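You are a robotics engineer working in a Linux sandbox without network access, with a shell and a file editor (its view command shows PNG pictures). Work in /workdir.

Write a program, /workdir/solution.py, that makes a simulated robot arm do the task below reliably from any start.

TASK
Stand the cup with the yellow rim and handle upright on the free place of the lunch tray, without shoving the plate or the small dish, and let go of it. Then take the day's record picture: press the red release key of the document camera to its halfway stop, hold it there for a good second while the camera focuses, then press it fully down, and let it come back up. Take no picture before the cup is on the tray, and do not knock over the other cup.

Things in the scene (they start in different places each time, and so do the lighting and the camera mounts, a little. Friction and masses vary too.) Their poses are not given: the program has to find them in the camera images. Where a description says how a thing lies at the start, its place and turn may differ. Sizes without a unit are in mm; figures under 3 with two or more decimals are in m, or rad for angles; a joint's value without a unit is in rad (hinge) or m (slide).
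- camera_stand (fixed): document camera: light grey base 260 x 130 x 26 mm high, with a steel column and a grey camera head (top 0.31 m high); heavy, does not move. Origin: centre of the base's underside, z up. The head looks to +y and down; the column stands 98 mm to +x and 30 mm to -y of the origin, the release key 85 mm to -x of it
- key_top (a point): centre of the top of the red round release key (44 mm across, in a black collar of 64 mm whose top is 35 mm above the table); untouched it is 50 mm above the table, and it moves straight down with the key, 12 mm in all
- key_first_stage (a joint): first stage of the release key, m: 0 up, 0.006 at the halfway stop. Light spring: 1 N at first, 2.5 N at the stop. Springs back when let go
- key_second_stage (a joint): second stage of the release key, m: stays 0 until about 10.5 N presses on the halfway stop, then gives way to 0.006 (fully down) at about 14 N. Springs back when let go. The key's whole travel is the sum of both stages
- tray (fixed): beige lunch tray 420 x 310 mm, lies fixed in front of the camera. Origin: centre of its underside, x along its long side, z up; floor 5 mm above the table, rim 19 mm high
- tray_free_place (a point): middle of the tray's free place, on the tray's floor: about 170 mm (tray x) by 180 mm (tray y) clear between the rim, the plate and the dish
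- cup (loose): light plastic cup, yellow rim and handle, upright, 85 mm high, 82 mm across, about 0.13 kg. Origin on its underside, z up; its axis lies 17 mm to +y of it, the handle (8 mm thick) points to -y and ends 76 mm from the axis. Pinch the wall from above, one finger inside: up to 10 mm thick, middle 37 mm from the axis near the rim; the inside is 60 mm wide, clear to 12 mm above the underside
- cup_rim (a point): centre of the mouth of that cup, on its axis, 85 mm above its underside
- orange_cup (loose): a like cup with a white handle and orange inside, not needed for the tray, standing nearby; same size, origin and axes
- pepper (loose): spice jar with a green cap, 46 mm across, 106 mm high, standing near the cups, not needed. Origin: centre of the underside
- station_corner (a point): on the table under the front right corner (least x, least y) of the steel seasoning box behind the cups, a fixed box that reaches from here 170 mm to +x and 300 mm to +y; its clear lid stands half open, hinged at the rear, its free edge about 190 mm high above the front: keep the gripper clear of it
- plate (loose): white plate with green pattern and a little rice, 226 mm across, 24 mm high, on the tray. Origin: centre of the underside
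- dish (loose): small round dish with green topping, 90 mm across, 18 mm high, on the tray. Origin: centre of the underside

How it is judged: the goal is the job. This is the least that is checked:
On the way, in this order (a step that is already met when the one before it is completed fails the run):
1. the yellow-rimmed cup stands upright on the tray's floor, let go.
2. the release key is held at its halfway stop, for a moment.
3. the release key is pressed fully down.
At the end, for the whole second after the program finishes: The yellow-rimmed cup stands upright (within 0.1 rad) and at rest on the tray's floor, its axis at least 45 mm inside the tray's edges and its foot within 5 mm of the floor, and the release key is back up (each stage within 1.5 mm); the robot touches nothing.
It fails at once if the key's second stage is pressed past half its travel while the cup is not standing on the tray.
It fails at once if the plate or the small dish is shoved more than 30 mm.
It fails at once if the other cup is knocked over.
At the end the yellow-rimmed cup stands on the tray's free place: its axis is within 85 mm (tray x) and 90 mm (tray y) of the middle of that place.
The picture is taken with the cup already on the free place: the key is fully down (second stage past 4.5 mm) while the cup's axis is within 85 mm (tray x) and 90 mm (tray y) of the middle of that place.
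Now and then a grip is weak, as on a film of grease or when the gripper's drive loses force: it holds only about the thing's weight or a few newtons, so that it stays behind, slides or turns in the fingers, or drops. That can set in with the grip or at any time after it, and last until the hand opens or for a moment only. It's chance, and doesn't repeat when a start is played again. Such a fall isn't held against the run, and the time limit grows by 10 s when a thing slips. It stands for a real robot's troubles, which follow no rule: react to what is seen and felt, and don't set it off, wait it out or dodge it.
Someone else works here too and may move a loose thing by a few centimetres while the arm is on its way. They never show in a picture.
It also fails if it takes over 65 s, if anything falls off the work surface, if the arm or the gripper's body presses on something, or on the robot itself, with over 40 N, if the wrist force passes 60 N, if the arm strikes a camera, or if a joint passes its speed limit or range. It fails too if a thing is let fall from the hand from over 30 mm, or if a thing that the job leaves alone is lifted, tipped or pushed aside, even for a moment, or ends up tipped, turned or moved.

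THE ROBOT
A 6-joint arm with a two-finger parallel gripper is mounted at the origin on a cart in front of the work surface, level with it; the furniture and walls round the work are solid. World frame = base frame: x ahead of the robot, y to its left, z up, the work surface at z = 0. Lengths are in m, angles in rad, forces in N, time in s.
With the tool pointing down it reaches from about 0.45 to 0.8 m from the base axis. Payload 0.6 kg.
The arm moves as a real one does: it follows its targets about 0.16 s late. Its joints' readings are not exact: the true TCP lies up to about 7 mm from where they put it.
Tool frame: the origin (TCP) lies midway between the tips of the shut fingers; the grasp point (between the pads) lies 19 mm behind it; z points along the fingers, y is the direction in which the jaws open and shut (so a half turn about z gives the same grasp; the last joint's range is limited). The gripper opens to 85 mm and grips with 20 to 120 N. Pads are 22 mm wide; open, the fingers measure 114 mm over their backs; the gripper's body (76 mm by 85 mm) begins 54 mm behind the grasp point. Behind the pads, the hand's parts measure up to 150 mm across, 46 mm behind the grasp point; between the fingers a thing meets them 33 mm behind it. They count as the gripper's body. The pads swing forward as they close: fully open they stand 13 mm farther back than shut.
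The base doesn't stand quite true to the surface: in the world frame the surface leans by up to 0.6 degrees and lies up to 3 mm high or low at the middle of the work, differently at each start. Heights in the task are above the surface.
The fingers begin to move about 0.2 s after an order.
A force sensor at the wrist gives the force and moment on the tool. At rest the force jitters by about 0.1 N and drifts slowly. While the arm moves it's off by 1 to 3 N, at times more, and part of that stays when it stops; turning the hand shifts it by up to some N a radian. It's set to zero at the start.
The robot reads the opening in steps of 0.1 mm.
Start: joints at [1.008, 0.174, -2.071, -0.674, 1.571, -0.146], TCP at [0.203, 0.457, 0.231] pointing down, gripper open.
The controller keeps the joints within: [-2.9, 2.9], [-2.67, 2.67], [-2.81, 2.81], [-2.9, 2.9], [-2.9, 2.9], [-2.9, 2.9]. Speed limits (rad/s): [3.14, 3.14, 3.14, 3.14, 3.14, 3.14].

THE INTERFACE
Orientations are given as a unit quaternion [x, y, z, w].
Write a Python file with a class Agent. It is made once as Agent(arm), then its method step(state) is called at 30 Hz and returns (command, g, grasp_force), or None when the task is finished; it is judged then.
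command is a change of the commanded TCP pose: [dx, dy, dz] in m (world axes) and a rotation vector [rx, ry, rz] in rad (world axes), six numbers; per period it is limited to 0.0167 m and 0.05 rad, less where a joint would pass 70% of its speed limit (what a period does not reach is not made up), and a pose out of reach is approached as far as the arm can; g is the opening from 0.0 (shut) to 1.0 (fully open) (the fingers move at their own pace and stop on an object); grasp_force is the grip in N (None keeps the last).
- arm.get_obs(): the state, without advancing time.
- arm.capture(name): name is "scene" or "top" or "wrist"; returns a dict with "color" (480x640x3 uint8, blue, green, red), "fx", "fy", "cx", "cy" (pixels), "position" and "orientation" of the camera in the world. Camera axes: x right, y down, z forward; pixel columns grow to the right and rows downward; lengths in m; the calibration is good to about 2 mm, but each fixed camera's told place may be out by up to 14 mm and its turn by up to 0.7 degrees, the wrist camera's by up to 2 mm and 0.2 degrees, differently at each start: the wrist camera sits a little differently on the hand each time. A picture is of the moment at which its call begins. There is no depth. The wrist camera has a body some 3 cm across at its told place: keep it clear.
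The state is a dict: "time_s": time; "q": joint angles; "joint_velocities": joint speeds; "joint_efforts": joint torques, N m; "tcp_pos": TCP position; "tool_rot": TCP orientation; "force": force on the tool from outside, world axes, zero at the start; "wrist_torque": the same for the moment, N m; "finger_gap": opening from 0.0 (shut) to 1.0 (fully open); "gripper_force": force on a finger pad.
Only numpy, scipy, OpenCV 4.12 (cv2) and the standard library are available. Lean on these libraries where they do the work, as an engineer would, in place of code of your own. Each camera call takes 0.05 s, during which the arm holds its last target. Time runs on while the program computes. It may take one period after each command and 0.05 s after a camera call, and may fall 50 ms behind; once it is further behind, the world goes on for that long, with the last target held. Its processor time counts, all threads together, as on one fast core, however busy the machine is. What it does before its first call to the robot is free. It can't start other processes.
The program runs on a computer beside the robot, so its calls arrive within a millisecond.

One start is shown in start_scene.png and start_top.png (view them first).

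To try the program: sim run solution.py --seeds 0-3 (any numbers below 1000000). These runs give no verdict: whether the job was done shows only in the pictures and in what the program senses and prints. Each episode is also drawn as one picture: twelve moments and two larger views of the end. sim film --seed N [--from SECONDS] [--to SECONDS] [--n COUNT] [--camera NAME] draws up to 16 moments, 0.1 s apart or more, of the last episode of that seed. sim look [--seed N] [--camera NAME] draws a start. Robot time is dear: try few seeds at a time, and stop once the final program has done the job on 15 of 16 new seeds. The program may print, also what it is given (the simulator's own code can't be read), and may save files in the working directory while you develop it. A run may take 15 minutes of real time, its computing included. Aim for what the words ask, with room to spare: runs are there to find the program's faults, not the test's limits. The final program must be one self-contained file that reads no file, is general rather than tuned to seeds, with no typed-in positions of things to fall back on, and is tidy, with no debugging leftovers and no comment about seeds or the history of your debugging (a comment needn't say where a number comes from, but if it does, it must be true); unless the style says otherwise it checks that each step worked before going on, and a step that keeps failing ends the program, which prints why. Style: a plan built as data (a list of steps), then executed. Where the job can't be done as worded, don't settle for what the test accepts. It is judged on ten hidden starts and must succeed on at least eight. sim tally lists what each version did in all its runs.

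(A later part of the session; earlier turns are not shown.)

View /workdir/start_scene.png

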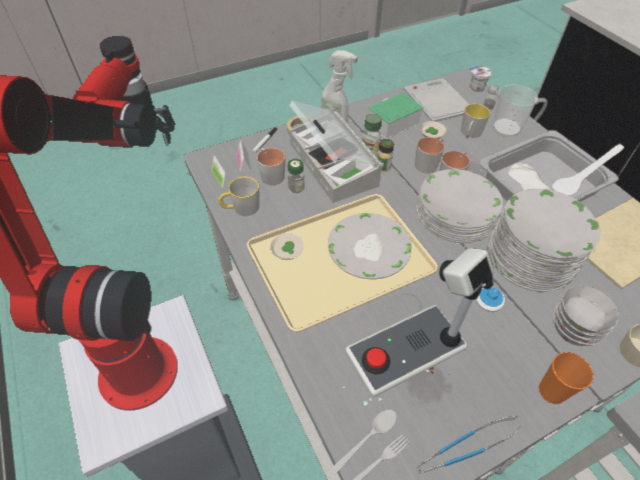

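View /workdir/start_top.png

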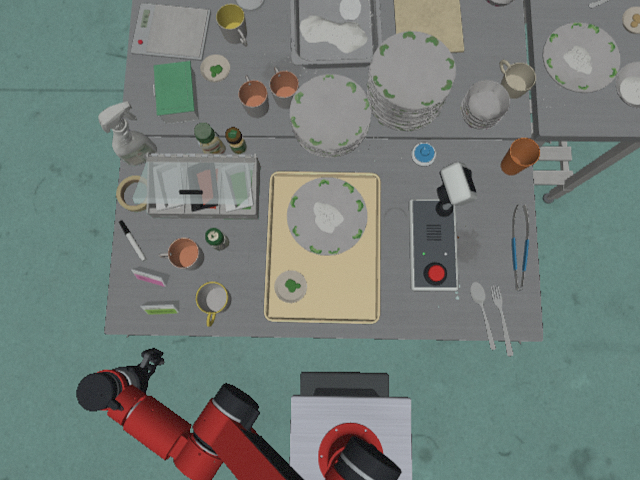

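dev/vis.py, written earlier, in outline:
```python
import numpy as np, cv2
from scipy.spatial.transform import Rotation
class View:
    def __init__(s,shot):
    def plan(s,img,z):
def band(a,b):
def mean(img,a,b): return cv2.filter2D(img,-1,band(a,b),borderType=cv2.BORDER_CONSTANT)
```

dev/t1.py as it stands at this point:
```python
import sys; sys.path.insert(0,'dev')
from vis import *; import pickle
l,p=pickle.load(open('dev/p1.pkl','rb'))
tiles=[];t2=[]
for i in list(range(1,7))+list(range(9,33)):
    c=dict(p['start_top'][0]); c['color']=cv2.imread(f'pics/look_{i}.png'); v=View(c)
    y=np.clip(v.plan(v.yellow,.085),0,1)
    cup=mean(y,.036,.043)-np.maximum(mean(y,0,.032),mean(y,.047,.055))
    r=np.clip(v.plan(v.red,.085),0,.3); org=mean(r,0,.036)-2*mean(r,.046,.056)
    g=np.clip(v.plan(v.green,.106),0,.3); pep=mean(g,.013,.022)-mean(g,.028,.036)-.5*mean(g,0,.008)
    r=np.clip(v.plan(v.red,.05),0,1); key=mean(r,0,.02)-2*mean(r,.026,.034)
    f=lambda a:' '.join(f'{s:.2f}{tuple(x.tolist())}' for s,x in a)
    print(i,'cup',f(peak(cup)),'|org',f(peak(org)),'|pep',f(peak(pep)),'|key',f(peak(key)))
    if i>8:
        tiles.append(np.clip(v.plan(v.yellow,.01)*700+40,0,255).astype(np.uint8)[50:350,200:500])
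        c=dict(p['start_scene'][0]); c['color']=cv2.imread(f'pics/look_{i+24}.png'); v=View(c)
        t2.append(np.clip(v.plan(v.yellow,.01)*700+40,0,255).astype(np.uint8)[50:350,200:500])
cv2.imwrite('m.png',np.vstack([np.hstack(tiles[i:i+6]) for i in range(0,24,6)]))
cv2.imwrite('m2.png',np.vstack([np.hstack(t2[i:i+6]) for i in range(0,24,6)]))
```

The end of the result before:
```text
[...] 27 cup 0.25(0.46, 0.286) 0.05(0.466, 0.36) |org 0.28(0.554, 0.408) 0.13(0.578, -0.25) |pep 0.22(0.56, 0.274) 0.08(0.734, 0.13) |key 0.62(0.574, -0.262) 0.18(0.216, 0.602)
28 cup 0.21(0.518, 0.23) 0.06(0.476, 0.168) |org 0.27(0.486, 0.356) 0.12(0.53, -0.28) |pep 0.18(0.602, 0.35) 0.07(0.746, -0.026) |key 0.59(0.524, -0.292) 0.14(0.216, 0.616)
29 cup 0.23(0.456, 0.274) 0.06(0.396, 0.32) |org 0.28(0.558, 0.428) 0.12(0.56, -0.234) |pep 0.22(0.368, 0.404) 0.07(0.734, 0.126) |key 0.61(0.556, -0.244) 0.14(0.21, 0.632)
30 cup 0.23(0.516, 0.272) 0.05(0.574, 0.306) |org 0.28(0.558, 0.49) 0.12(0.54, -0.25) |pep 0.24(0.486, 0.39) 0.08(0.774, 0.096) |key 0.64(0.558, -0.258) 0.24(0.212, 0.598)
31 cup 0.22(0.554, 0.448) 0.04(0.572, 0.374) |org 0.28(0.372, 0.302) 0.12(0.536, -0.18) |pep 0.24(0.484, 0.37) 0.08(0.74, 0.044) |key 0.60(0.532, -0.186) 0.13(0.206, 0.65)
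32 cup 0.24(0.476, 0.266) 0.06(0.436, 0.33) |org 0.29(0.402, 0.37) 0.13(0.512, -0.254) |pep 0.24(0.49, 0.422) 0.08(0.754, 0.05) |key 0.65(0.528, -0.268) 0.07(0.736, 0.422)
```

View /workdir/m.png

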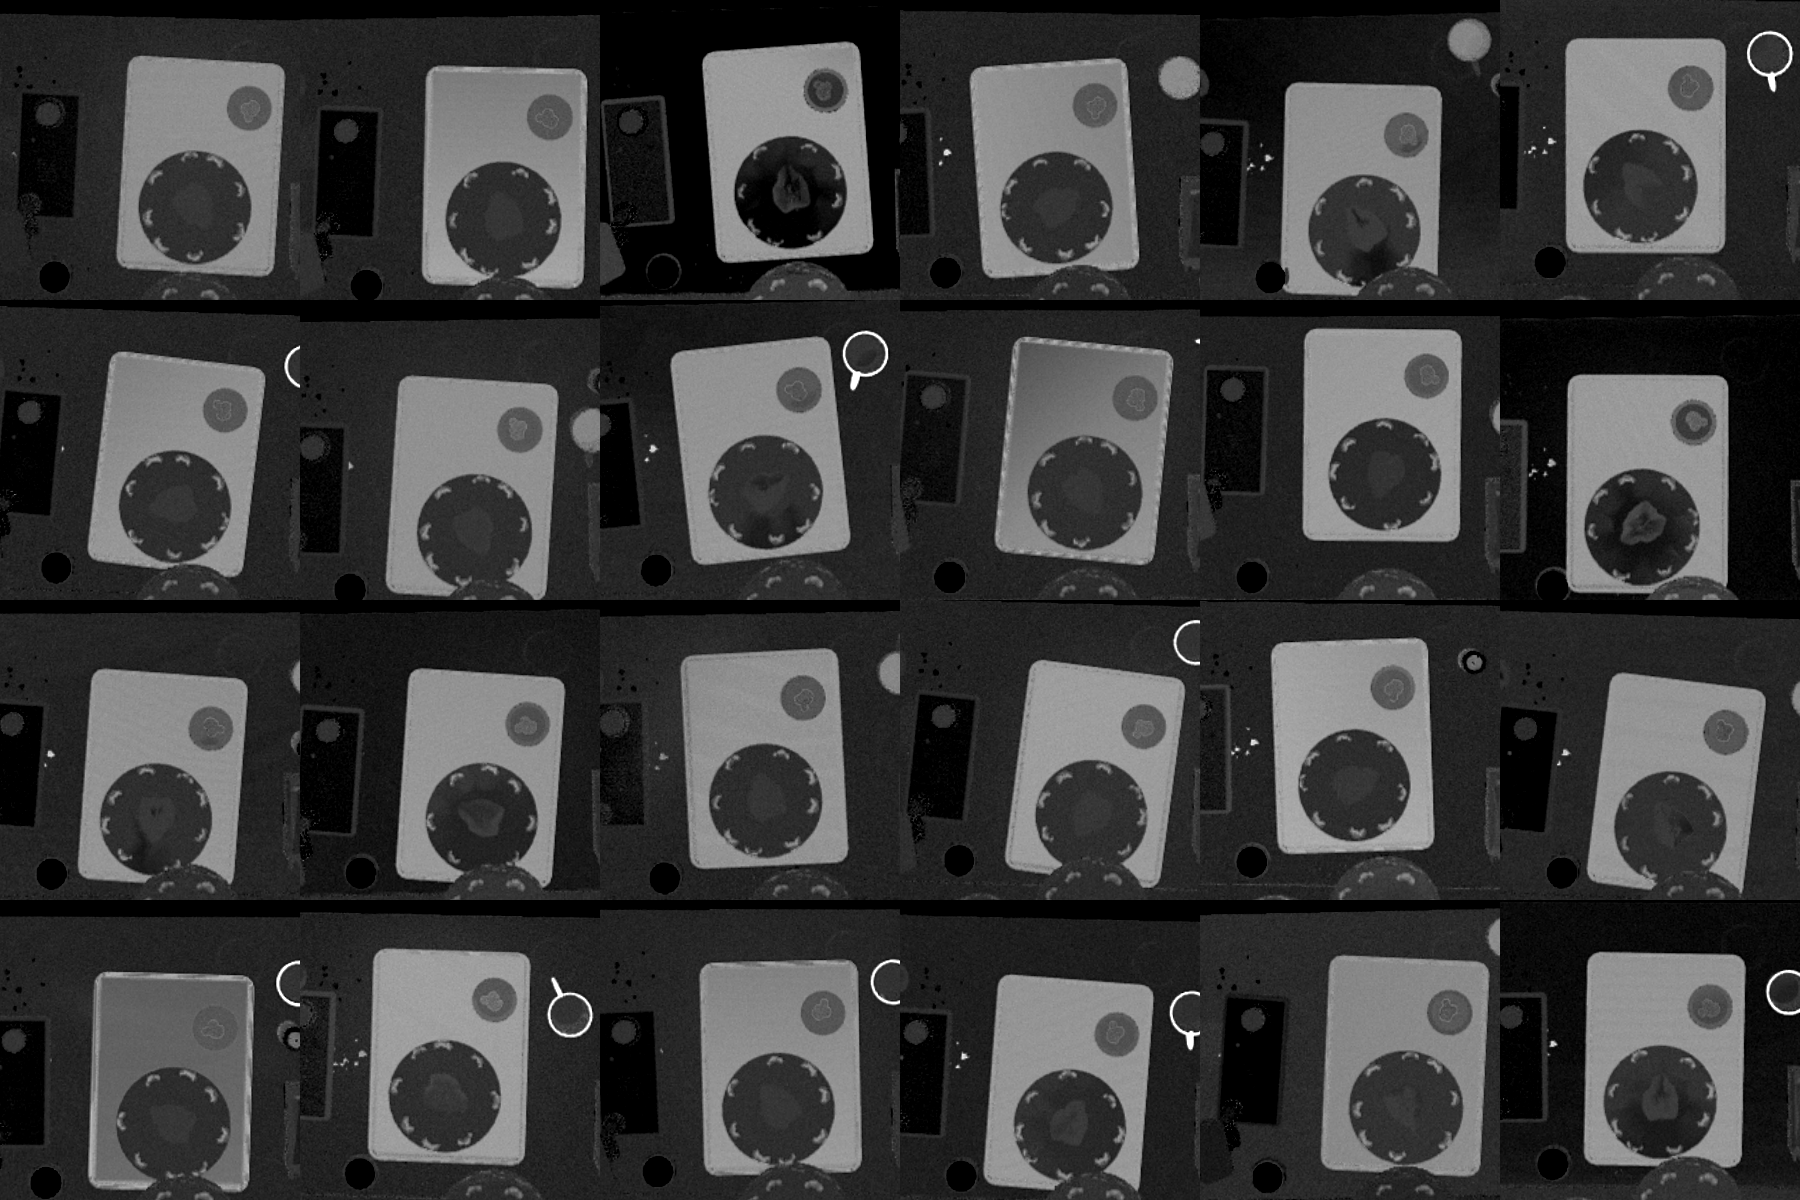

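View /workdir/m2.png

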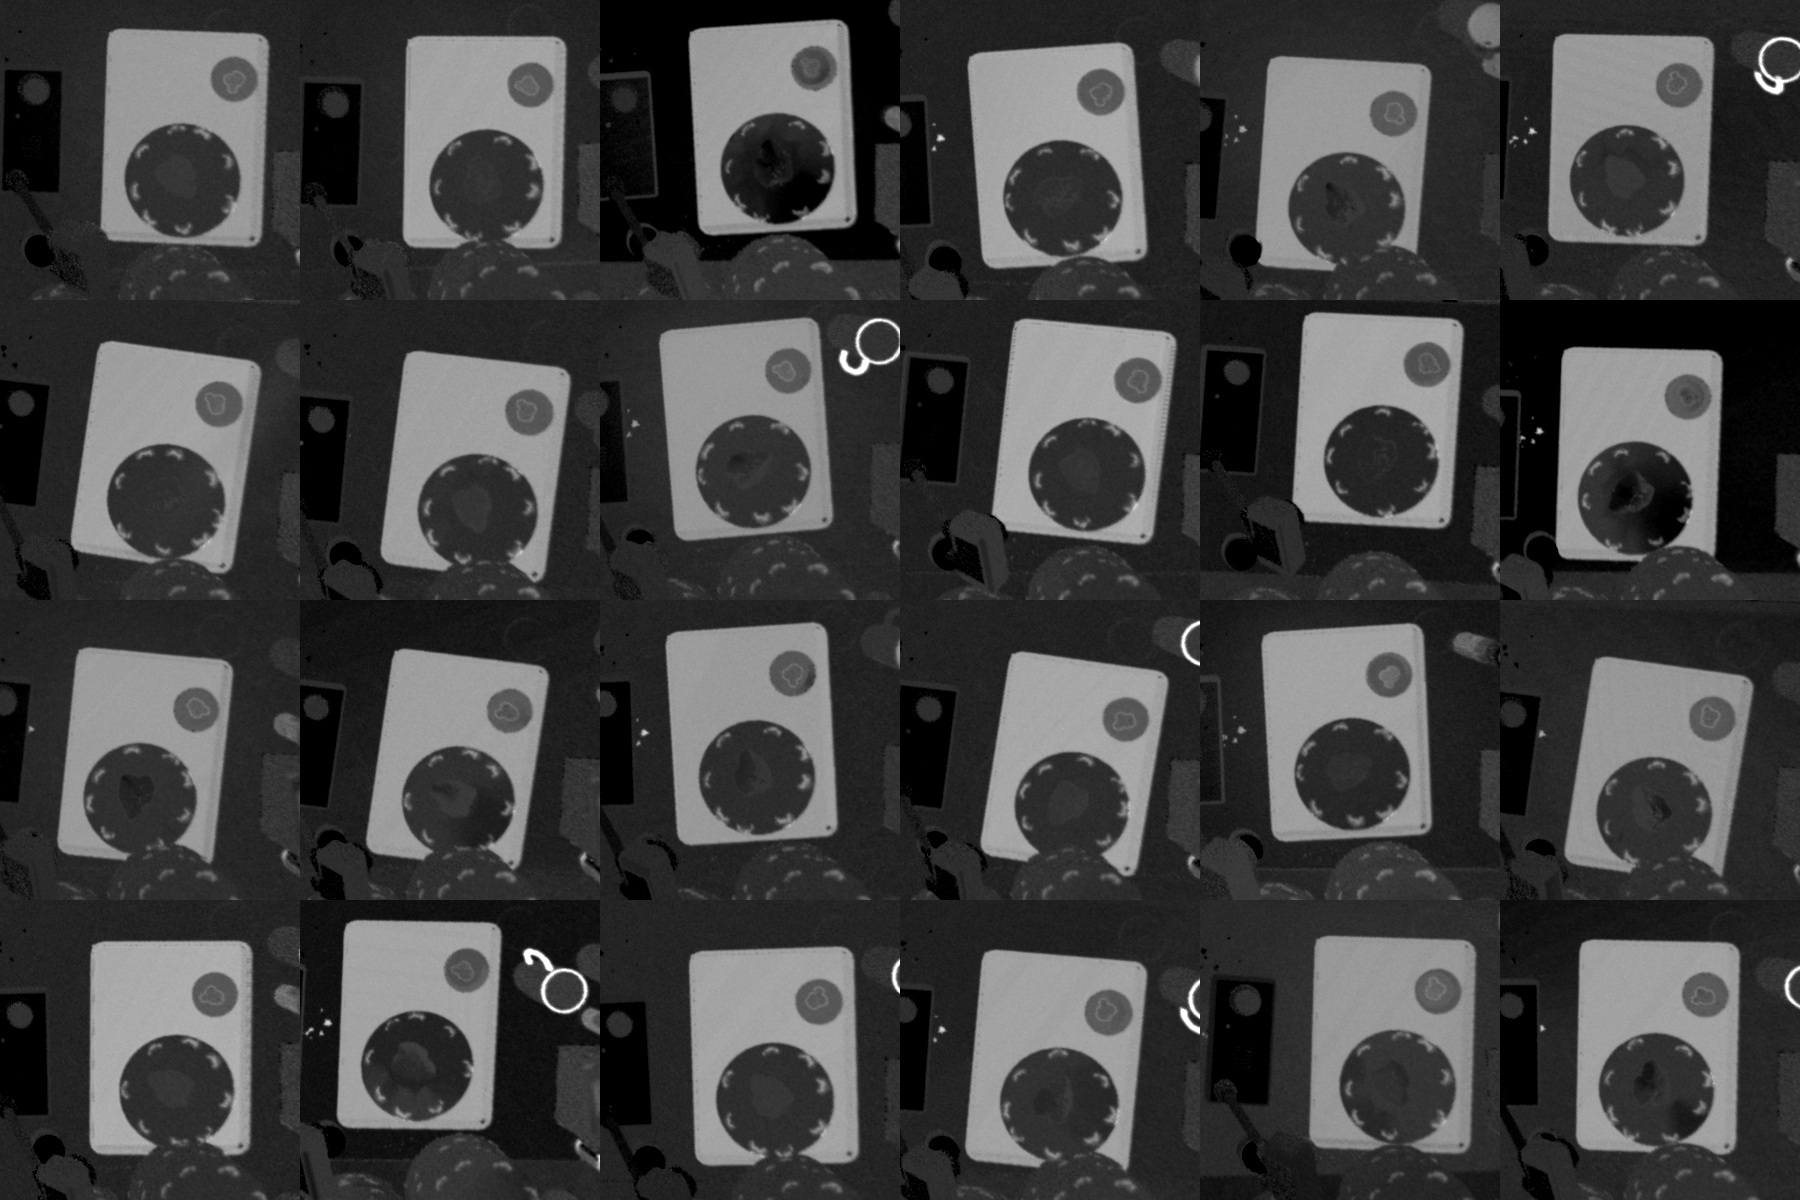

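```bash
cd /workdir; cat > dev/t2.py <<'E'
import sys; sys.path.insert(0,'dev')
from vis import *; import pickle,time
from scipy.optimize import least_squares
l,p=pickle.load(open('dev/p1.pkl','rb'))
for R0 in (.038,.039,.04,.041):
  for k in ('cup_wrist','cup2_wrist','cup3_wrist'):
    v=View(p[k][0]); vv,uu=np.nonzero(v.yellow>.55)
    d=(v.rot@np.linalg.inv(v.K)@np.c_[uu,vv,np.ones(len(uu))].T).T[::5]
    def res(x):
        n=np.array([x[3],x[4],1]); q=v.pos+d*(((x[:3]-v.pos)@n)/(d@n))[:,None]
        return np.linalg.norm(q-x[:3],axis=1)-R0
    x=np.array([.448,.295,.085,0,0]); dd=d
    for gate in(.015,.005,.004):
        d=dd; d=dd[abs(res(x))<gate]; x=least_squares(res,x,loss='soft_l1',f_scale=.002,x_scale=[1,1,1,25,25]).x
    print(R0,k,x.round(4),res(x).std().round(4),len(d))
v=View(p['cup2_wrist'][0]); print(v.w)
cv2.imwrite('m.png',np.hstack([np.clip(View(p[k][0]).yellow*255,0,255) for k in('cup_wrist','cup3_wrist')]))
print(np.percentile(v.yellow[v.yellow>.45],[10,50,90]), v.yellow[150,560])
for k in('key_wrist','key2_wrist','start_top','start_scene'):
    v=View(p[k][0]); r=np.clip(v.plan(v.red,.05),0,1); print(k,peak(mean(r,0,.02)-2*mean(r,.026,.034)))
E
python3 dev/t2.py
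```

```text
0.038 cup_wrist [ 0.4413  0.2957  0.102  -0.0134 -0.0102] 0.0011 421
0.038 cup2_wrist [ 0.4416  0.2929  0.0965 -0.0072 -0.0336] 0.0012 818
0.038 cup3_wrist [ 0.4416  0.2928  0.0952 -0.0025 -0.0365] 0.0012 997
0.039 cup_wrist [ 0.439   0.296   0.095  -0.0116 -0.0092] 0.0011 420
0.039 cup2_wrist [ 0.4393  0.2941  0.0918 -0.0056 -0.0323] 0.0012 815
0.039 cup3_wrist [ 0.4393  0.294   0.091  -0.002  -0.0361] 0.0013 996
0.04 cup_wrist [ 0.4366  0.2963  0.0879 -0.008  -0.0088] 0.0011 418
0.04 cup2_wrist [ 0.4369  0.2952  0.087  -0.0042 -0.0317] 0.0012 813
0.04 cup3_wrist [ 0.437   0.2952  0.0869 -0.0019 -0.036 ] 0.0013 996
0.041 cup_wrist [ 0.4343  0.2965  0.081  -0.0078 -0.0088] 0.0011 418
0.041 cup2_wrist [ 0.4346  0.2964  0.0823 -0.0029 -0.0302] 0.0012 810
0.041 cup3_wrist [ 0.4347  0.2964  0.0827 -0.0012 -0.0353] 0.0013 994
[1.0057062 1.0201511 0.973822 ]
[0.55284122 0.72874618 0.77677167] 0.23422001
key_wrist [(0.85, array([ 0.536, -0.302])), (0.06, array([ 0.604, -0.232]))]
key2_wrist [(0.8, array([ 0.54 , -0.302])), (0.06, array([ 0.598, -0.24 ]))]
start_top [(0.65, array([ 0.538, -0.304])), (0.11, array([0.208, 0.62 ]))]
start_scene [(0.58, array([ 0.53 , -0.306])), (0.13, array([0.704, 0.424]))]
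[ WARN:0@0.786] global loadsave.cpp:1063 imwrite_ Unsupported depth image for selected encoder is fallbacked to CV_8U.
```

```bash
cd /workdir; cat > solution.py <<'E'
"""Stand the yellow-rimmed cup on the lunch tray, then take the record picture.

The job is the list PLAN at the end of this file. Each step is a generator that yields one
motion command per control period and raises Setback if its check fails; the Agent then
goes back to the step that the plan names for that case.
"""
from collections import Counter
from typing import Callable, NamedTuple

import cv2
import numpy as np
from scipy.optimize import least_squares
from scipy.spatial.transform import Rotation

cv2.setNumThreads(1)

PERIOD = 1 / 30
UP = np.array([0.0, 0.0, 1.0])

# Sizes of the things, m.
CUP_HEIGHT = 0.085
CUP_RADIUS = 0.041
RIM_RADIUS = 0.0402          # middle of the yellow band
WALL_RADIUS = 0.037
HANDLE_REACH = 0.076
JAR_HEIGHT = 0.106
JAR_RADIUS = 0.023
DISH_RADIUS = 0.045
TRAY_FLOOR = 0.005
TRAY_RIM_WIDTH = 0.012
TRAY_LOAD_HEIGHT = 0.029     # the plate, tallest thing on the tray
KEY_HEIGHT = 0.050
KEY_STAGE = 0.006

# The hand.
FULL_OPENING = 0.085
PINCH_OPENING = 0.028
PINCH_DEPTH = 0.032          # fingertips below the rim
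GRIP_FORCE = 60.0
CAMERA_OFFSET = 0.081        # wrist camera, along tool x
LOOK_HEIGHT = 0.24           # fingertips clear the seasoning box's lid

# Forces on the key, N.
HALF_PRESS = 6.5             # midway between the stop and the second stage's giving way
FULL_PRESS = 21.0


class Setback(Exception):
    """A step's check failed."""


def unit(angle):
    return np.array([np.cos(angle), np.sin(angle)])


def turn_between(a, b):
    """The shortest rotation that takes direction a to direction b."""
    return Rotation.align_vectors([b], [a])[0]


def angle_between(a, b):
    return np.arccos(np.clip(np.dot(a, b), -1, 1))


# ---------------------------------------------------------------- seeing

CELL = 0.002


class Patch:
    """A square piece of a level plane, as a grid with rows along x and columns along y."""

    def __init__(self, centre, half_width):
        self.corner = np.asarray(centre[:2]) - half_width
        self.size = int(2 * half_width / CELL) + 1

    def point(self, cell):
        return self.corner + CELL * np.asarray(cell)

    def cell(self, point):
        cell = np.rint((np.asarray(point) - self.corner) / CELL).astype(int)
        return tuple(np.clip(cell, 0, self.size - 1).T)

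    def distances(self, point):
        x, y = self.corner[:, None] + CELL * np.arange(self.size) - np.asarray(point)[:, None]
        return np.hypot(x[:, None], y[None, :])


WORKSPACE = Patch((0.6, 0.0), 0.62)
BASE_DISTANCE = WORKSPACE.distances((0, 0))
IN_REACH = (BASE_DISTANCE > 0.35) & (BASE_DISTANCE < 0.85)


class View:
    """A picture with its camera, and brightness-free measures of colour."""

    def __init__(self, shot):
        self.position = np.asarray(shot["position"], float)
        intrinsics = np.array([[shot["fx"], 0, shot["cx"]], [0, shot["fy"], shot["cy"]], [0, 0, 1]])
        self.projection = intrinsics @ Rotation.from_quat(shot["orientation"]).as_matrix().T
        image = shot["color"].astype(np.float32) + 4
        sample = image[::8, ::8].reshape(-1, 3)
        greys = sample[(np.ptp(sample, axis=1) < 0.16 * sample.max(1)) & (sample.max(1) > 50)]
        white = np.median(greys / greys.mean(1, keepdims=True), axis=0) if len(greys) else np.ones(3)
        self.b, self.g, self.r = (c / float(w) for c, w in zip(cv2.split(image), white))
        self.value = np.maximum(np.maximum(self.r, self.g), self.b) + 10

    def yellow(self):
        return (np.minimum(self.r, self.g) - self.b) / self.value

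    def red(self):
        return (self.r - np.maximum(self.g, self.b)) / self.value

    def green(self):
        return (self.g - np.maximum(self.r, self.b)) / self.value

    def rectify(self, image, patch, height):
        """The image laid on the patch at that height."""
        x, y, z = np.append(patch.corner, height) - self.position
        to_pixels = self.projection @ np.array([[0, CELL, x], [CELL, 0, y], [0, 0, z]])
        return cv2.warpPerspective(image, to_pixels, (patch.size, patch.size),
                                   flags=cv2.INTER_LINEAR | cv2.WARP_INVERSE_MAP)

    def rays(self, mask):
        rows, columns = np.nonzero(mask)
        return np.c_[columns, rows, np.ones(len(rows))] @ np.linalg.inv(self.projection).T


class Mark(NamedTuple):
    """A coloured ring or disc by which a thing is known from above."""
    name: str
    colour: Callable
    ceiling: float       # more colour than this counts no further
    height: float
    band: tuple          # radii between which the colour lies
    blanks: tuple        # radii between which it does not
    least_score: float


CUP = Mark("the yellow-rimmed cup", View.yellow, 1.0, CUP_HEIGHT,
           (0.036, 0.044), ((0, 0.030), (0.048, 0.056)), 0.11)
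OTHER_CUP = Mark("the other cup", View.red, 0.3, CUP_HEIGHT, (0, 0.036), ((0.046, 0.056),), 0.2)
JAR = Mark("the spice jar", View.green, 0.3, JAR_HEIGHT,
           (0.013, 0.022), ((0, 0.008), (0.028, 0.036)), 0.11)
TOPPING = Mark("the dish", View.green, 0.3, 0.02, (0, 0.014), ((0.026, 0.036),), 0.15)
KEY = Mark("the release key", View.red, 1.0, KEY_HEIGHT, (0, 0.020), ((0.026, 0.034),), 0.38)


def band_mean(image, inner, outer):
    n = int(np.ceil(outer / CELL))
    radius = CELL * np.hypot(*np.mgrid[-n:n + 1, -n:n + 1])
    kernel = ((radius >= inner) & (radius <= outer)).astype(np.float32)
    return cv2.filter2D(image, -1, kernel / kernel.sum(), borderType=cv2.BORDER_CONSTANT)


def find_mark(view, mark, patch=WORKSPACE, allowed=IN_REACH):
    """Where the mark is (x, y), or None."""
    colour = np.clip(view.rectify(mark.colour(view), patch, mark.height), 0, mark.ceiling)
    blank = np.max([band_mean(colour, *radii) for radii in mark.blanks], axis=0)
    score = np.where(allowed, band_mean(colour, *mark.band) - blank, 0)
    best = np.unravel_index(score.argmax(), score.shape)
    return patch.point(best) if score[best] > mark.least_score else None


def find_mark_near(view, mark, guess, radius):
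    patch = Patch(guess, radius + 0.06)
    return find_mark(view, mark, patch, patch.distances(guess[:2]) < radius)


def largest_part(mask):
    count, labels, stats, _ = cv2.connectedComponentsWithStats(mask.astype(np.uint8))
    return labels == 1 + stats[1:, cv2.CC_STAT_AREA].argmax() if count > 1 else mask > 0


def filled_hull(mask):
    hull = np.zeros(mask.shape, np.uint8)
    cv2.fillConvexPoly(hull, cv2.convexHull(cv2.findNonZero(mask.astype(np.uint8))), 1)
    return hull


def distance_inside(mask):
    return CELL * cv2.distanceTransform(mask.astype(np.uint8), cv2.DIST_L2, cv2.DIST_MASK_PRECISE)


class Tray(NamedTuple):
    outline: np.ndarray  # over WORKSPACE: true on the tray
    room: np.ndarray     # over WORKSPACE: distance to the rim, the plate or the dish
    place: np.ndarray    # where there is most room


def find_tray(view):
    """The tray and its free place, or None."""
    beige = cv2.blur(view.rectify(view.yellow(), WORKSPACE, 0.012), (3, 3)) > 0.1
    beige = cv2.morphologyEx(beige.astype(np.uint8), cv2.MORPH_OPEN, np.ones((5, 5), np.uint8))
    floor = largest_part((beige > 0) & (BASE_DISTANCE < 0.95))
    if not floor.any():
        return None
    outline = filled_hull(floor)
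    inside = distance_inside(outline) - TRAY_RIM_WIDTH
    dish = find_mark(view, TOPPING, allowed=inside > 0.02)
    if dish is None:
        return None
    room = np.minimum.reduce([inside, distance_inside(floor), WORKSPACE.distances(dish) - DISH_RADIUS])
    if room.max() < CUP_RADIUS + 0.015:
        return None
    return Tray(outline > 0, room, WORKSPACE.point(np.argwhere(room > room.max() - 0.004).mean(0)))


class Cup(NamedTuple):
    rim: np.ndarray      # centre of the mouth
    axis: np.ndarray     # out of the mouth
    handle: np.ndarray   # direction of the handle

    @property
    def foot(self):
        return self.rim - CUP_HEIGHT * self.axis

    @property
    def lean(self):
        return angle_between(self.axis, UP)

    def placed(self, rotation, origin):
        return Cup(rotation.apply(self.rim) + origin, rotation.apply(self.axis), rotation.apply(self.handle))

    def seen_from(self, rotation, origin):
        return self.placed(rotation.inv(), -rotation.inv().apply(origin))


def fit_cup(view, guess, gates=(0.015, 0.007, 0.004)):
    """Fit the rim's circle, in space, to the yellow in a wrist picture. None if it doesn't fit."""
    every_ray = view.rays(view.yellow() > 0.5)
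    rays = every_ray[::len(every_ray) // 400 + 1]

    def offsets(pose, rays):
        normal = np.append(pose[3:], 1)
        lengths = ((pose[:3] - view.position) @ normal) / (rays @ normal)
        return view.position + rays * lengths[:, None] - pose[:3]

    def misses(pose, rays):
        return np.linalg.norm(offsets(pose, rays), axis=1) - RIM_RADIUS

    pose = np.append(guess.rim, guess.axis[:2] / guess.axis[2])
    for gate in gates:
        near = rays[np.abs(misses(pose, rays)) < gate]
        if len(near) < 40:
            return None
        pose = least_squares(misses, pose, args=(near,), loss="soft_l1", f_scale=0.0015,
                             x_scale=[1, 1, 1, 25, 25], ftol=1e-4, max_nfev=20).x
    spokes, miss = offsets(pose, rays), misses(pose, rays)
    on_rim = np.abs(miss) < 0.003
    sectors = np.unique(np.floor(np.arctan2(spokes[on_rim, 1], spokes[on_rim, 0]) / (np.pi / 12)))
    if len(sectors) < 14 or on_rim.sum() < 0.6 * np.sum(np.abs(miss) < 0.012):
        return None
    axis = np.append(pose[3:], 1) / np.linalg.norm(np.append(pose[3:], 1))

    handle = guess.handle
    lower = pose - np.append(0.012 * axis, [0, 0])   # the handle's top lies below the rim
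    on_handle = (miss > 0.005) & (np.abs(misses(lower, rays) - 0.022) < 0.016)
    if on_handle.sum() > 8:
        handle = np.median(offsets(lower, rays[on_handle]), axis=0)
    return Cup(pose[:3], axis, handle / np.linalg.norm(handle))


# ---------------------------------------------------------------- moving

class Pose(NamedTuple):
    """A TCP pose: pointing down, turned by yaw (not wrapped), then leaned by a rotation vector."""
    position: np.ndarray
    yaw: float
    lean: np.ndarray = np.zeros(3)

    @property
    def rotation(self):
        return Rotation.from_rotvec(self.lean) * Rotation.from_euler("xz", [np.pi, self.yaw])

    def shifted(self, shift):
        return self._replace(position=self.position + shift)

    def at_height(self, height):
        return self._replace(position=np.append(self.position[:2], height))


def yaw_in_range(yaw, point):
    """Whether the last joint allows that yaw with the TCP over that point."""
    return abs(yaw - np.arctan2(point[1], point[0])) < 2.5


class Hand:
    """The commanded pose and opening, with moves as generators of commands."""

    def __init__(self, state):
        self.state = state
        tool_x = Rotation.from_quat(state["tool_rot"]).apply([1, 0, 0])
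        self.target = Pose(np.array(state["tcp_pos"]), np.arctan2(tool_x[1], tool_x[0]))
        self.opening = FULL_OPENING

    @property
    def position(self):
        return np.asarray(self.state["tcp_pos"])

    @property
    def rotation(self):
        return Rotation.from_quat(self.state["tool_rot"])

    @property
    def gap(self):
        return self.state["finger_gap"] * FULL_OPENING

    @property
    def force(self):
        return np.asarray(self.state["force"])

    def command(self, pose):
        turn = pose.rotation * self.target.rotation.inv()
        shift = pose.position - self.target.position
        self.target = pose
        return np.append(shift, turn.as_rotvec())

    def wait(self, seconds):
        for _ in range(round(seconds / PERIOD)):
            yield np.zeros(6)

    def glide(self, goal, speed=0.35, watch=None):
        """Go straight to the goal, starting and ending gently; stop early once watch() is true."""
        start = self.target
        distance = np.linalg.norm(goal.position - start.position)
        turn = abs(goal.yaw - start.yaw) + np.linalg.norm(goal.lean - start.lean)
        duration = max(1.5 * distance / speed, 1.5 * turn / 1.35, np.sqrt(6 * distance / 1.5), PERIOD)
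        for u in np.linspace(0, 1, int(np.ceil(duration / PERIOD)) + 1)[1:]:
            share = u * u * (3 - 2 * u)
            yield self.command(Pose(*(a + share * (b - a) for a, b in zip(start, goal))))
            if watch and watch():
                return False
        return True

    def settle(self):
        """Come to rest in free space, and take up what the arm is then short of its target."""
        yield from self.wait(0.35)
        shift = self.target.position - self.position
        turn = (self.target.rotation * self.rotation.inv()).as_rotvec()
        periods = int(max(np.linalg.norm(shift) / 0.002, np.linalg.norm(turn) / 0.01))
        if periods:
            for _ in range(periods):
                yield np.append(shift, turn) / periods
            yield from self.wait(0.3)

    def move(self, goal, speed=0.35):
        yield from self.glide(goal, speed)
        yield from self.settle()

    def travel(self, goal):
        """Move to a goal aloft, rising first."""
        if self.target.position[2] < LOOK_HEIGHT - 0.02:
            yield from self.glide(self.target.at_height(LOOK_HEIGHT))
        yield from self.move(goal)

    def set_opening(self, opening):
        """Order an opening and wait until the fingers have stopped."""
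        self.opening = opening
        yield from self.wait(0.3)
        for _ in range(15):
            before = self.gap
            yield from self.wait(0.1)
            if abs(self.gap - before) < 0.0003:
                break

    def mean_force(self, seconds=0.2):
        forces = []
        for command in self.wait(seconds):
            yield command
            forces.append(self.force)
        return np.mean(forces, axis=0)


# ---------------------------------------------------------------- planning

class Obstacle(NamedTuple):
    centre: np.ndarray
    radius: float
    height: float


def pinch_poses(cup):
    """Every pose in which the hand may pinch the cup's wall, with its outward direction."""
    lean = turn_between(UP, cup.axis)
    for angle in np.radians(np.arange(-180, 180, 10)):
        outward = lean.apply(np.append(unit(angle), 0))
        if angle_between(outward, cup.handle) < np.radians(50):
            continue
        position = cup.rim + WALL_RADIUS * outward - PINCH_DEPTH * cup.axis
        for yaw in angle + np.pi * np.array([-1.5, -0.5, 0.5, 1.5]):
            if yaw_in_range(yaw, position):
                yield Pose(position, yaw, lean.as_rotvec()), outward


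def pose_holding(held, foot, yaw):
    """The hand's pose that has the held cup upright with its foot at that point."""
    lean = turn_between(Pose(foot, yaw).rotation.apply(held.axis), UP)
    pose = Pose(foot, yaw, lean.as_rotvec())
    return pose.shifted(-pose.rotation.apply(held.foot))


def blocked_length(parts, shift, obstacle):
    """How far along a level shift the parts (centre, radius) would come too near the obstacle."""
    length = np.linalg.norm(shift)
    heading = shift / max(length, 1e-6)
    along = np.arange(0, length + 0.005, 0.005)
    last = 0.0
    for centre, radius in parts:
        apart = centre + along[:, None] * heading - obstacle.centre
        distance = np.linalg.norm(apart, axis=1)
        near = distance < radius + obstacle.radius + 0.015
        if np.any(near & (apart @ heading < 0.5 * distance)):
            last = max(last, along[near].max() + 0.005)
    return min(last, length)


# ---------------------------------------------------------------- the steps

class Job:
    """What is known of the scene, and the steps of the job."""

    def __init__(self, arm, hand):
        self.arm, self.hand = arm, hand
        self.key = None            # (x, y)
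        self.cup = None            # in the world
        self.held = None           # the cup in the tool frame
        self.neighbours = {}       # Mark: (x, y)
        self.tray = None           # as the scene camera has it
        self.camera_error = {}     # fixed camera: what to add to the places it gives
        self.pinch = None
        self.key_zero = None       # force reading with the key untouched
        self.key_area = None

    def look(self, camera):
        return View(self.arm.capture(camera))

    @property
    def place(self):
        return self.tray.place + self.camera_error["scene"]

    def room_at(self, point):
        return self.tray.room[WORKSPACE.cell(point[:2] - self.camera_error["scene"])]

    def obstacles(self):
        sizes = {OTHER_CUP: HANDLE_REACH, JAR: JAR_RADIUS}
        return [Obstacle(centre, sizes[mark], mark.height) for mark, centre in self.neighbours.items()]

    # Finding things.

    def survey(self):
        """Find everything with the fixed cameras, whose errors are measured on the key."""
        yield from self.hand.wait(0.1)
        top, scene = self.look("top"), self.look("scene")
        found = {mark: find_mark(top, mark) for mark in (CUP, OTHER_CUP, JAR, KEY)}
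        for mark, point in found.items():
            if point is None:
                raise Setback(f"{mark.name} is not seen from the top")
        key_in_scene = find_mark_near(scene, KEY, found[KEY], 0.08)
        self.tray = find_tray(scene)
        if self.tray is None or key_in_scene is None:
            raise Setback("the scene camera shows no free place on the tray, or no key")

        toward_tray = self.tray.place - found[KEY]
        over = found[KEY] + 0.1 * toward_tray / np.linalg.norm(toward_tray) - [0.05, 0]
        yield from self.hand.travel(Pose(np.append(over, LOOK_HEIGHT), 0.0))
        self.key = find_mark_near(self.look("wrist"), KEY, found[KEY], 0.06)
        if self.key is None:
            raise Setback("the wrist camera does not show the key")
        self.camera_error = {"top": self.key - found[KEY], "scene": self.key - key_in_scene}
        self.neighbours = {mark: found[mark] + self.camera_error["top"] for mark in (OTHER_CUP, JAR)}
        self.cup = Cup(np.append(found[CUP] + self.camera_error["top"], CUP_HEIGHT), UP, np.array([1.0, 0, 0]))

    def sight_cup(self, radius):
        """Measure the cup, and the neighbours in view, with the wrist camera."""
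        view = self.look("wrist")
        for mark, centre in self.neighbours.items():
            seen = find_mark_near(view, mark, centre, 0.07)
            if seen is not None:
                self.neighbours[mark] = seen
        centre = find_mark_near(view, CUP, self.cup.rim, radius)
        if centre is None:
            return None
        return fit_cup(view, Cup(np.append(centre, CUP_HEIGHT), UP, self.cup.handle))

    def find_cup(self):
        hand = self.hand
        hand.opening = PINCH_OPENING
        yield from hand.travel(Pose(np.append(self.cup.rim[:2], LOOK_HEIGHT), hand.target.yaw))
        cup = self.sight_cup(0.15)
        if cup is None:
            raise Setback("no standing cup is seen under the hand")
        self.cup = cup

    # Picking up.

    def pinch_cost(self, pose, outward):
        """Penalty for coming near the neighbours or the box behind them, and for turning far."""
        tcp, outward = pose.position[:2], outward[:2]
        finger, knuckle = tcp + 0.018 * outward, tcp + 0.04 * outward
        cost = 0.004 * abs(pose.yaw - self.hand.target.yaw)
        for mark, part, wanted in ((OTHER_CUP, finger, HANDLE_REACH + 0.03), (JAR, knuckle, JAR_RADIUS + 0.05)):
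            cost += max(0, wanted - np.linalg.norm(part - self.neighbours[mark]))
        box_front = max(self.cup.rim[0], *(centre[0] for centre in self.neighbours.values())) + CUP_RADIUS
        hand_front = max(tcp[0] + CAMERA_OFFSET * np.cos(pose.yaw) + 0.025,
                         tcp[0] + 0.045 + 0.025 * abs(outward[0]))
        cost += 2 * max(0, hand_front - box_front)
        return cost + 0.006 * outward[1]      # the tray's side is the uncluttered one

    def line_up(self):
        """Bring the fingers over the wall."""
        hand = self.hand
        self.pinch, _ = min(pinch_poses(self.cup), key=lambda option: self.pinch_cost(*option))
        above = self.pinch.shifted((PINCH_DEPTH + 0.03) * self.cup.axis)
        yield from hand.glide(above.at_height(LOOK_HEIGHT - 0.02))
        yield from hand.move(above)
        self.follow_cup()

    def follow_cup(self):
        """Look again, and shift the pinch by the little that the cup's place differs."""
        neighbours = dict(self.neighbours)
        cup = self.sight_cup(0.08)
        if cup is None:
            raise Setback("the cup is out of sight")
        shift, self.cup = cup.rim - self.cup.rim, cup
        if np.linalg.norm(shift) > 0.012:
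            raise Setback("the cup has been moved")
        self.pinch = self.pinch.shifted(shift)

    def grip(self):
        hand = self.hand
        yield from hand.move(self.pinch.shifted((PINCH_DEPTH + 0.008) * self.cup.axis))
        self.follow_cup()
        zero = hand.force
        if not (yield from hand.glide(self.pinch, 0.06, lambda: np.linalg.norm(hand.force - zero) > 7)):
            raise Setback("the fingers met something on the way down")
        yield from hand.wait(0.15)
        yield from hand.set_opening(0)
        cup = fit_cup(self.look("wrist"), self.cup)
        if cup is None or not 0.0015 < hand.gap < 0.014:
            yield from hand.set_opening(PINCH_OPENING)
            raise Setback("the wall is not between the fingers")
        self.cup, self.held = cup, cup.seen_from(hand.rotation, hand.position)

    # Carrying.

    def slip_watch(self):
        periods = 0

        def slipped():
            nonlocal periods
            periods += 1
            if self.hand.gap < 0.001:
                return True
            if periods % 6:
                return False
            rotation, position = self.hand.rotation, self.hand.position
            expected = self.held.placed(rotation, position)
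            cup = fit_cup(self.look("wrist"), expected, gates=(0.012, 0.004))
            if cup is None:
                return True
            self.cup = cup
            return np.linalg.norm(cup.foot - expected.foot) > 0.008
        return slipped

    def carry_to(self, foot, yaw, speed):
        for _ in range(6):
            if (yield from self.hand.glide(pose_holding(self.held, foot, yaw), speed, self.slip_watch())):
                return
            yield from self.hand.wait(0.2)
            rotation, position = self.hand.rotation, self.hand.position
            cup = fit_cup(self.look("wrist"), self.cup)
            print("slip", self.hand.state["time_s"], self.hand.gap, cup)
            if cup is None or self.hand.gap < 0.001:
                break
            self.cup, self.held = cup, cup.seen_from(rotation, position)
        yield from self.hand.set_opening(PINCH_OPENING)
        raise Setback("the cup slipped from the fingers")

    def placing_yaw(self):
        """The yaw, near the present one, that leaves the handle room on the tray."""
        def cost(yaw):
            handle = Pose(UP, yaw).rotation.apply(self.held.handle)
            room = self.room_at(self.place + HANDLE_REACH * handle[:2])
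            return max(0, 0.025 - room) + 0.008 * abs(yaw - self.hand.target.yaw)
        yaws = self.hand.target.yaw + np.radians(np.arange(-180, 181, 10))
        return min((yaw for yaw in yaws if yaw_in_range(yaw, self.place)), key=cost)

    def carry(self):
        hand, cup = self.hand, self.cup
        tray = find_tray(self.look("scene"))
        if tray is not None and tray.outline.sum() > 0.95 * self.tray.outline.sum():
            self.tray = tray
        start, low = cup.foot[:2], TRAY_LOAD_HEIGHT + 0.012
        shift = self.place - start
        parts = [(start, CUP_RADIUS), (start + (HANDLE_REACH - 0.015) * cup.handle[:2], 0.015),
                 (hand.position[:2], 0.03)]
        blocks = [(blocked_length(parts, shift, o), o.height) for o in self.obstacles()]
        height = max([low] + [top + 0.015 for length, top in blocks if length])
        clear_after = min(max(0.06, *(length for length, _ in blocks)) / np.linalg.norm(shift), 1)
        yaw = hand.target.yaw
        yield from self.carry_to(np.append(start, height), yaw, 0.15)
        yield from self.carry_to(np.append(start + clear_after * shift, height), yaw, 0.25)
        yield from self.carry_to(np.append(self.place, low), self.placing_yaw(), 0.25)

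    def set_down(self):
        hand = self.hand
        yield from self.carry_to(np.append(self.place, TRAY_FLOOR + 0.014), hand.target.yaw, 0.1)
        yield from hand.wait(0.25)
        zero = yield from hand.mean_force(0.1)
        floor = hand.target.position[2] - 0.03
        while hand.force[2] - zero[2] < 4 and hand.target.position[2] > floor:
            yield hand.command(hand.target.shifted(-0.012 * PERIOD * UP))
        yield hand.command(hand.target.at_height(hand.position[2]))
        yield from hand.set_opening(PINCH_OPENING)
        self.cup = self.held.placed(hand.rotation, hand.position)
        self.held = None

    def check_cup(self):
        hand = self.hand
        yield from hand.glide(hand.target.shifted(0.045 * UP), 0.12)
        yield from hand.move(hand.target.at_height(0.18))
        cup = self.sight_cup(0.1)
        if cup is None:
            raise Setback("no standing cup is seen on the tray")
        self.cup = cup
        if cup.lean > 0.08 or abs(cup.foot[2] - TRAY_FLOOR) > 0.016 or np.linalg.norm(cup.foot[:2] - self.place) > 0.045:
            raise Setback("the cup does not stand flat on the free place")

    # The key.

    def key_in_view(self):
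        view = self.look("wrist")
        key = find_mark_near(view, KEY, self.key, 0.03)
        if key is None:
            raise Setback("the wrist camera does not show the key")
        return key, int(largest_part(view.red() > 0.5).sum())

    def key_pose(self, height):
        """Over the key, with the wrist camera beside the stand and not toward its column."""
        return Pose(np.append(self.key, KEY_HEIGHT + height), np.copysign(np.pi / 2, self.hand.target.yaw))

    def find_key(self):
        self.hand.opening = 0
        yield from self.hand.move(self.key_pose(0.11))
        self.key, self.key_area = self.key_in_view()
        print("key", self.key, self.key_area)

    def push_key(self, force, top_speed):
        """One period of yielding toward that force on the key."""
        pressing = self.hand.force[2] - self.key_zero
        speed = np.clip(0.0008 * (force - pressing), -top_speed, top_speed)
        return self.hand.command(self.hand.target.shifted(-speed * PERIOD * UP))

    def press_halfway(self):
        hand = self.hand
        yield from hand.move(self.key_pose(0.014), 0.2)
        self.key_zero = (yield from hand.mean_force())[2]
        while hand.force[2] - self.key_zero < 1 and hand.target.position[2] > KEY_HEIGHT - 0.01:
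            yield hand.command(hand.target.shifted(-0.01 * PERIOD * UP))
        for _ in range(120):
            yield self.push_key(HALF_PRESS, 0.005)

    def press_fully(self):
        for _ in range(90):
            yield self.push_key(FULL_PRESS, 0.008)

    def release_key(self):
        hand = self.hand
        yield from hand.glide(self.key_pose(0.01), 0.05)
        yield from hand.move(self.key_pose(0.11))
        print("key", self.key_in_view())


# ---------------------------------------------------------------- the plan

class Step(NamedTuple):
    action: Callable
    on_setback: Callable     # the step to go back to
    tries: int


PLAN = [
    Step(Job.survey, Job.survey, 2),
    Step(Job.find_cup, Job.find_cup, 2),
    Step(Job.line_up, Job.find_cup, 4),
    Step(Job.grip, Job.find_cup, 4),
    Step(Job.carry, Job.find_cup, 4),
    Step(Job.set_down, Job.find_cup, 3),
    Step(Job.check_cup, Job.find_cup, 3),
    Step(Job.find_key, Job.find_key, 2),
    Step(Job.press_halfway, Job.find_key, 2),
    Step(Job.press_fully, Job.find_key, 2),
    Step(Job.release_key, Job.find_key, 2),
]


def execute(plan, job):
    actions = [step.action for step in plan]
    setbacks = Counter()
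    index = 0
    while index < len(plan):
        step = plan[index]
        name = step.action.__name__
        try:
            yield from step.action(job)
            index += 1
        except Setback as reason:
            print(f"{job.hand.state['time_s']:.1f} s, {name}: {reason}")
            setbacks[name] += 1
            if setbacks[name] >= step.tries:
                print(f"Giving up: {name} has failed {step.tries} times.")
                return
            index = actions.index(step.on_setback)
    print("Done: the cup stands on the tray and the picture is taken.")


class Agent:
    def __init__(self, arm):
        self.hand = Hand(arm.get_obs())
        self.job = Job(arm, self.hand)
        self.commands = execute(PLAN, self.job)

    def step(self, state):
        self.hand.state = state
        command = next(self.commands, None)
        if command is None:
            return None
        return command, self.hand.opening / FULL_OPENING, GRIP_FORCE
E
cat > dev/tail.py <<'E'


# ---- development logging
import pickle as _pk, time as _tm
_Agent = Agent
class _Arm:
    def __init__(s, arm): s.arm=arm; s.pics=[]; s.st=None
    def get_obs(s): return s.arm.get_obs()
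    def capture(s, n):
        c=s.arm.capture(n); s.pics.append((n,s.st,c)); return c
def _wrap(f):
    def g(job):
        job.tag=f.__name__; t=job.hand.state['time_s']
        yield from f(job)
        c=job.cup
        if VERB: print(f"  ok {f.__name__} {t:.1f}-{job.hand.state['time_s']:.1f} rim{c.rim.round(4)} lean{c.lean:.3f} gap{job.hand.gap*1e3:.1f} yaw{job.hand.target.yaw:.2f} z{job.hand.position[2]:.4f}")
    g.__name__=f.__name__
    return g
VERB=True
_w={s.action:_wrap(s.action) for s in PLAN}
PLAN[:]=[s._replace(action=_w[s.action],on_setback=_w[s.on_setback]) for s in PLAN]
class Agent(_Agent):
    def __init__(s,arm):
        s.a=_Arm(arm); super().__init__(s.a); s.log=[]; s.job.tag=''
    def dump(s):
        n=f'/workdir/dev/logs/{int(_tm.time()*1000)%10**8}.pkl'; print('log',n, 'err',s.job.camera_error)
        _pk.dump((s.log,s.a.pics),open(n,'wb'))
    def step(s,st):
        s.a.st=st
        try: r=super().step(st)
        except Exception: s.dump(); raise
        s.log.append((s.job.tag,st,s.hand.target.position,s.hand.opening))
        if r is None: s.dump()
        return r
E
mkdir -p dev/logs; cat > dev/go.sh <<'E'
cd /workdir; cat solution.py dev/tail.py $2 > dev/logged.py; sim run dev/logged.py --seeds $1
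E
cat > dev/t3.py <<'E'
import sys; sys.path.insert(0,'.')
from solution import *; import pickle,time
l,p=pickle.load(open('dev/p1.pkl','rb'))
for i in range(9,33):
    t=time.process_time()
    c=dict(p['start_top'][0]); c['color']=cv2.imread(f'pics/look_{i}.png'); v=View(c)
    f=[find_mark(v,m) for m in (CUP,OTHER_CUP,JAR,KEY)]; t1=time.process_time()
    c=dict(p['start_scene'][0]); c['color']=cv2.imread(f'pics/look_{i+24}.png'); v=View(c); T=find_tray(v)
    print(i,f,T and (T.place.round(3),T.room.max().round(3),T.outline.sum()*4e-6),find_mark_near(v,KEY,f[3],.08),round(t1-t,2),round(time.process_time()-t1,2))
t=time.process_time(); print(fit_cup(View(p['cup3_wrist'][0]),Cup(np.array([.44,.3,.085]),UP,UP)),time.process_time()-t)
E
python3 dev/t3.py
```

```text
9 [array([0.392, 0.378]), array([0.588, 0.438]), array([0.492, 0.42 ]), array([ 0.522, -0.196])] (array([0.461, 0.017]), np.float64(0.09), np.float64(0.136012)) [ 0.47  -0.244] 0.24 0.12
10 [array([0.514, 0.366]), array([0.552, 0.474]), array([0.388, 0.374]), array([ 0.554, -0.2  ])] (array([0.474, 0.011]), np.float64(0.091), np.float64(0.133764)) [ 0.494 -0.244] 0.23 0.11
11 [array([0.478, 0.39 ]), array([0.368, 0.34 ]), array([0.58 , 0.318]), array([ 0.538, -0.23 ])] (array([ 0.45, -0.02]), np.float64(0.088), np.float64(0.130676)) [ 0.486 -0.268] 0.17 0.1
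12 [array([0.496, 0.368]), array([0.448, 0.248]), array([0.388, 0.376]), array([ 0.56, -0.3 ])] (array([ 0.5  , -0.052]), np.float64(0.092), np.float64(0.14356)) [ 0.532 -0.316] 0.23 0.1
13 [array([0.402, 0.384]), array([0.376, 0.228]), array([0.466, 0.3  ]), array([ 0.58 , -0.266])] (array([ 0.519, -0.064]), np.float64(0.092), np.float64(0.13191999999999998)) [ 0.522 -0.318] 0.25 0.11
14 [array([0.404, 0.23 ]), array([0.52 , 0.402]), array([0.35 , 0.392]), array([ 0.506, -0.314])] (array([ 0.466, -0.095]), np.float64(0.087), np.float64(0.13186799999999999)) [ 0.486 -0.348] 0.22 0.1
15 [array([0.428, 0.3  ]), array([0.552, 0.51 ]), array([0.532, 0.348]), array([ 0.518, -0.232])] (array([ 0.496, -0.014]), np.float64(0.093), np.float64(0.1402)) [ 0.492 -0.272] 0.19 0.1
16 [array([0.526, 0.404]), array([0.546, 0.272]), array([0.458, 0.296]), array([ 0.586, -0.266])] (array([0.516, 0.002]), np.float64(0.095), np.float64(0.142088)) [ 0.524 -0.272] 0.22 0.09
17 [array([0.404, 0.222]), array([0.55 , 0.392]), array([0.42, 0.44]), array([ 0.542, -0.292])] (array([ 0.453, -0.075]), np.float64(0.09), np.float64(0.13417199999999999)) [ 0.494 -0.324] 0.2 0.09
18 [array([0.382, 0.36 ]), array([0.57, 0.44]), array([0.518, 0.356]), array([ 0.488, -0.226])] (array([0.447, 0.023]), np.float64(0.093), np.float64(0.13852)) [ 0.448 -0.236] 0.2 0.09
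19 [array([0.508, 0.416]), array([0.522, 0.312]), array([0.392, 0.33 ]), array([ 0.474, -0.226])] (array([0.427, 0.005]), np.float64(0.089), np.float64(0.132584)) [ 0.432 -0.242] 0.2 0.09
20 [array([0.488, 0.372]), array([0.564, 0.448]), array([0.376, 0.36 ]), array([ 0.582, -0.31 ])] (array([ 0.496, -0.073]), np.float64(0.09), np.float64(0.13272)) [ 0.518 -0.33 ] 0.21 0.09
21 [array([0.568, 0.41 ]), array([0.446, 0.31 ]), array([0.582, 0.302]), array([ 0.54 , -0.266])] (array([ 0.499, -0.053]), np.float64(0.087), np.float64(0.128612)) [ 0.49  -0.306] 0.21 0.09
22 [array([0.402, 0.358]), array([0.562, 0.428]), array([0.502, 0.35 ]), array([ 0.554, -0.236])] (array([ 0.506, -0.027]), np.float64(0.089), np.float64(0.12796)) [ 0.5   -0.282] 0.21 0.1
23 [array([0.542, 0.398]), array([0.438, 0.286]), array([0.412, 0.406]), array([ 0.538, -0.268])] (array([ 0.46 , -0.061]), np.float64(0.091), np.float64(0.137176)) [ 0.492 -0.306] 0.21 0.09
24 [array([0.382, 0.28 ]), array([0.49 , 0.374]), array([0.568, 0.46 ]), array([ 0.526, -0.206])] (array([0.514, 0.005]), np.float64(0.091), np.float64(0.13197599999999998)) [ 0.502 -0.258] 0.2 0.09
25 [array([0.474, 0.352]), array([0.532, 0.464]), array([0.418, 0.236]), array([ 0.512, -0.302])] (array([ 0.458, -0.07 ]), np.float64(0.09), np.float64(0.13502)) [ 0.494 -0.328] 0.19 0.09
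26 [array([0.408, 0.438]), array([0.486, 0.31 ]), array([0.536, 0.478]), array([ 0.55, -0.24])] (array([ 0.524, -0.026]), np.float64(0.09), np.float64(0.131772)) [ 0.514 -0.288] 0.2 0.09
27 [array([0.46 , 0.286]), array([0.554, 0.408]), array([0.562, 0.276]), array([ 0.574, -0.262])] (array([ 0.486, -0.019]), np.float64(0.091), np.float64(0.136376)) [ 0.514 -0.274] 0.2 0.09
28 [array([0.518, 0.23 ]), array([0.486, 0.356]), array([0.602, 0.35 ]), array([ 0.524, -0.292])] (array([ 0.439, -0.116]), np.float64(0.087), np.float64(0.12817599999999998)) [ 0.472 -0.352] 0.2 0.09
29 [array([0.456, 0.274]), array([0.558, 0.428]), array([0.368, 0.404]), array([ 0.556, -0.244])] (array([ 0.501, -0.015]), np.float64(0.092), np.float64(0.14068)) [ 0.532 -0.276] 0.2 0.08
30 [array([0.516, 0.272]), array([0.558, 0.49 ]), array([0.486, 0.39 ]), array([ 0.558, -0.258])] (array([ 0.508, -0.04 ]), np.float64(0.092), np.float64(0.13858399999999998)) [ 0.504 -0.306] 0.17 0.09
31 [array([0.554, 0.448]), array([0.372, 0.302]), array([0.484, 0.37 ]), array([ 0.532, -0.186])] (array([0.476, 0.027]), np.float64(0.09), np.float64(0.13594)) [ 0.49  -0.222] 0.2 0.09
32 [array([0.476, 0.266]), array([0.402, 0.37 ]), array([0.49 , 0.422]), array([ 0.528, -0.268])] (array([ 0.48, -0.04]), np.float64(0.09), np.float64(0.13404)) [ 0.496 -0.292] 0.2 0.1
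Cup(rim=array([0.43687884, 0.29538573, 0.08669919]), axis=array([-0.01279208, -0.02546462,  0.99959388]), handle=array([-0.18256001,  0.98292554,  0.02300492])) 0.026197974000000457
```

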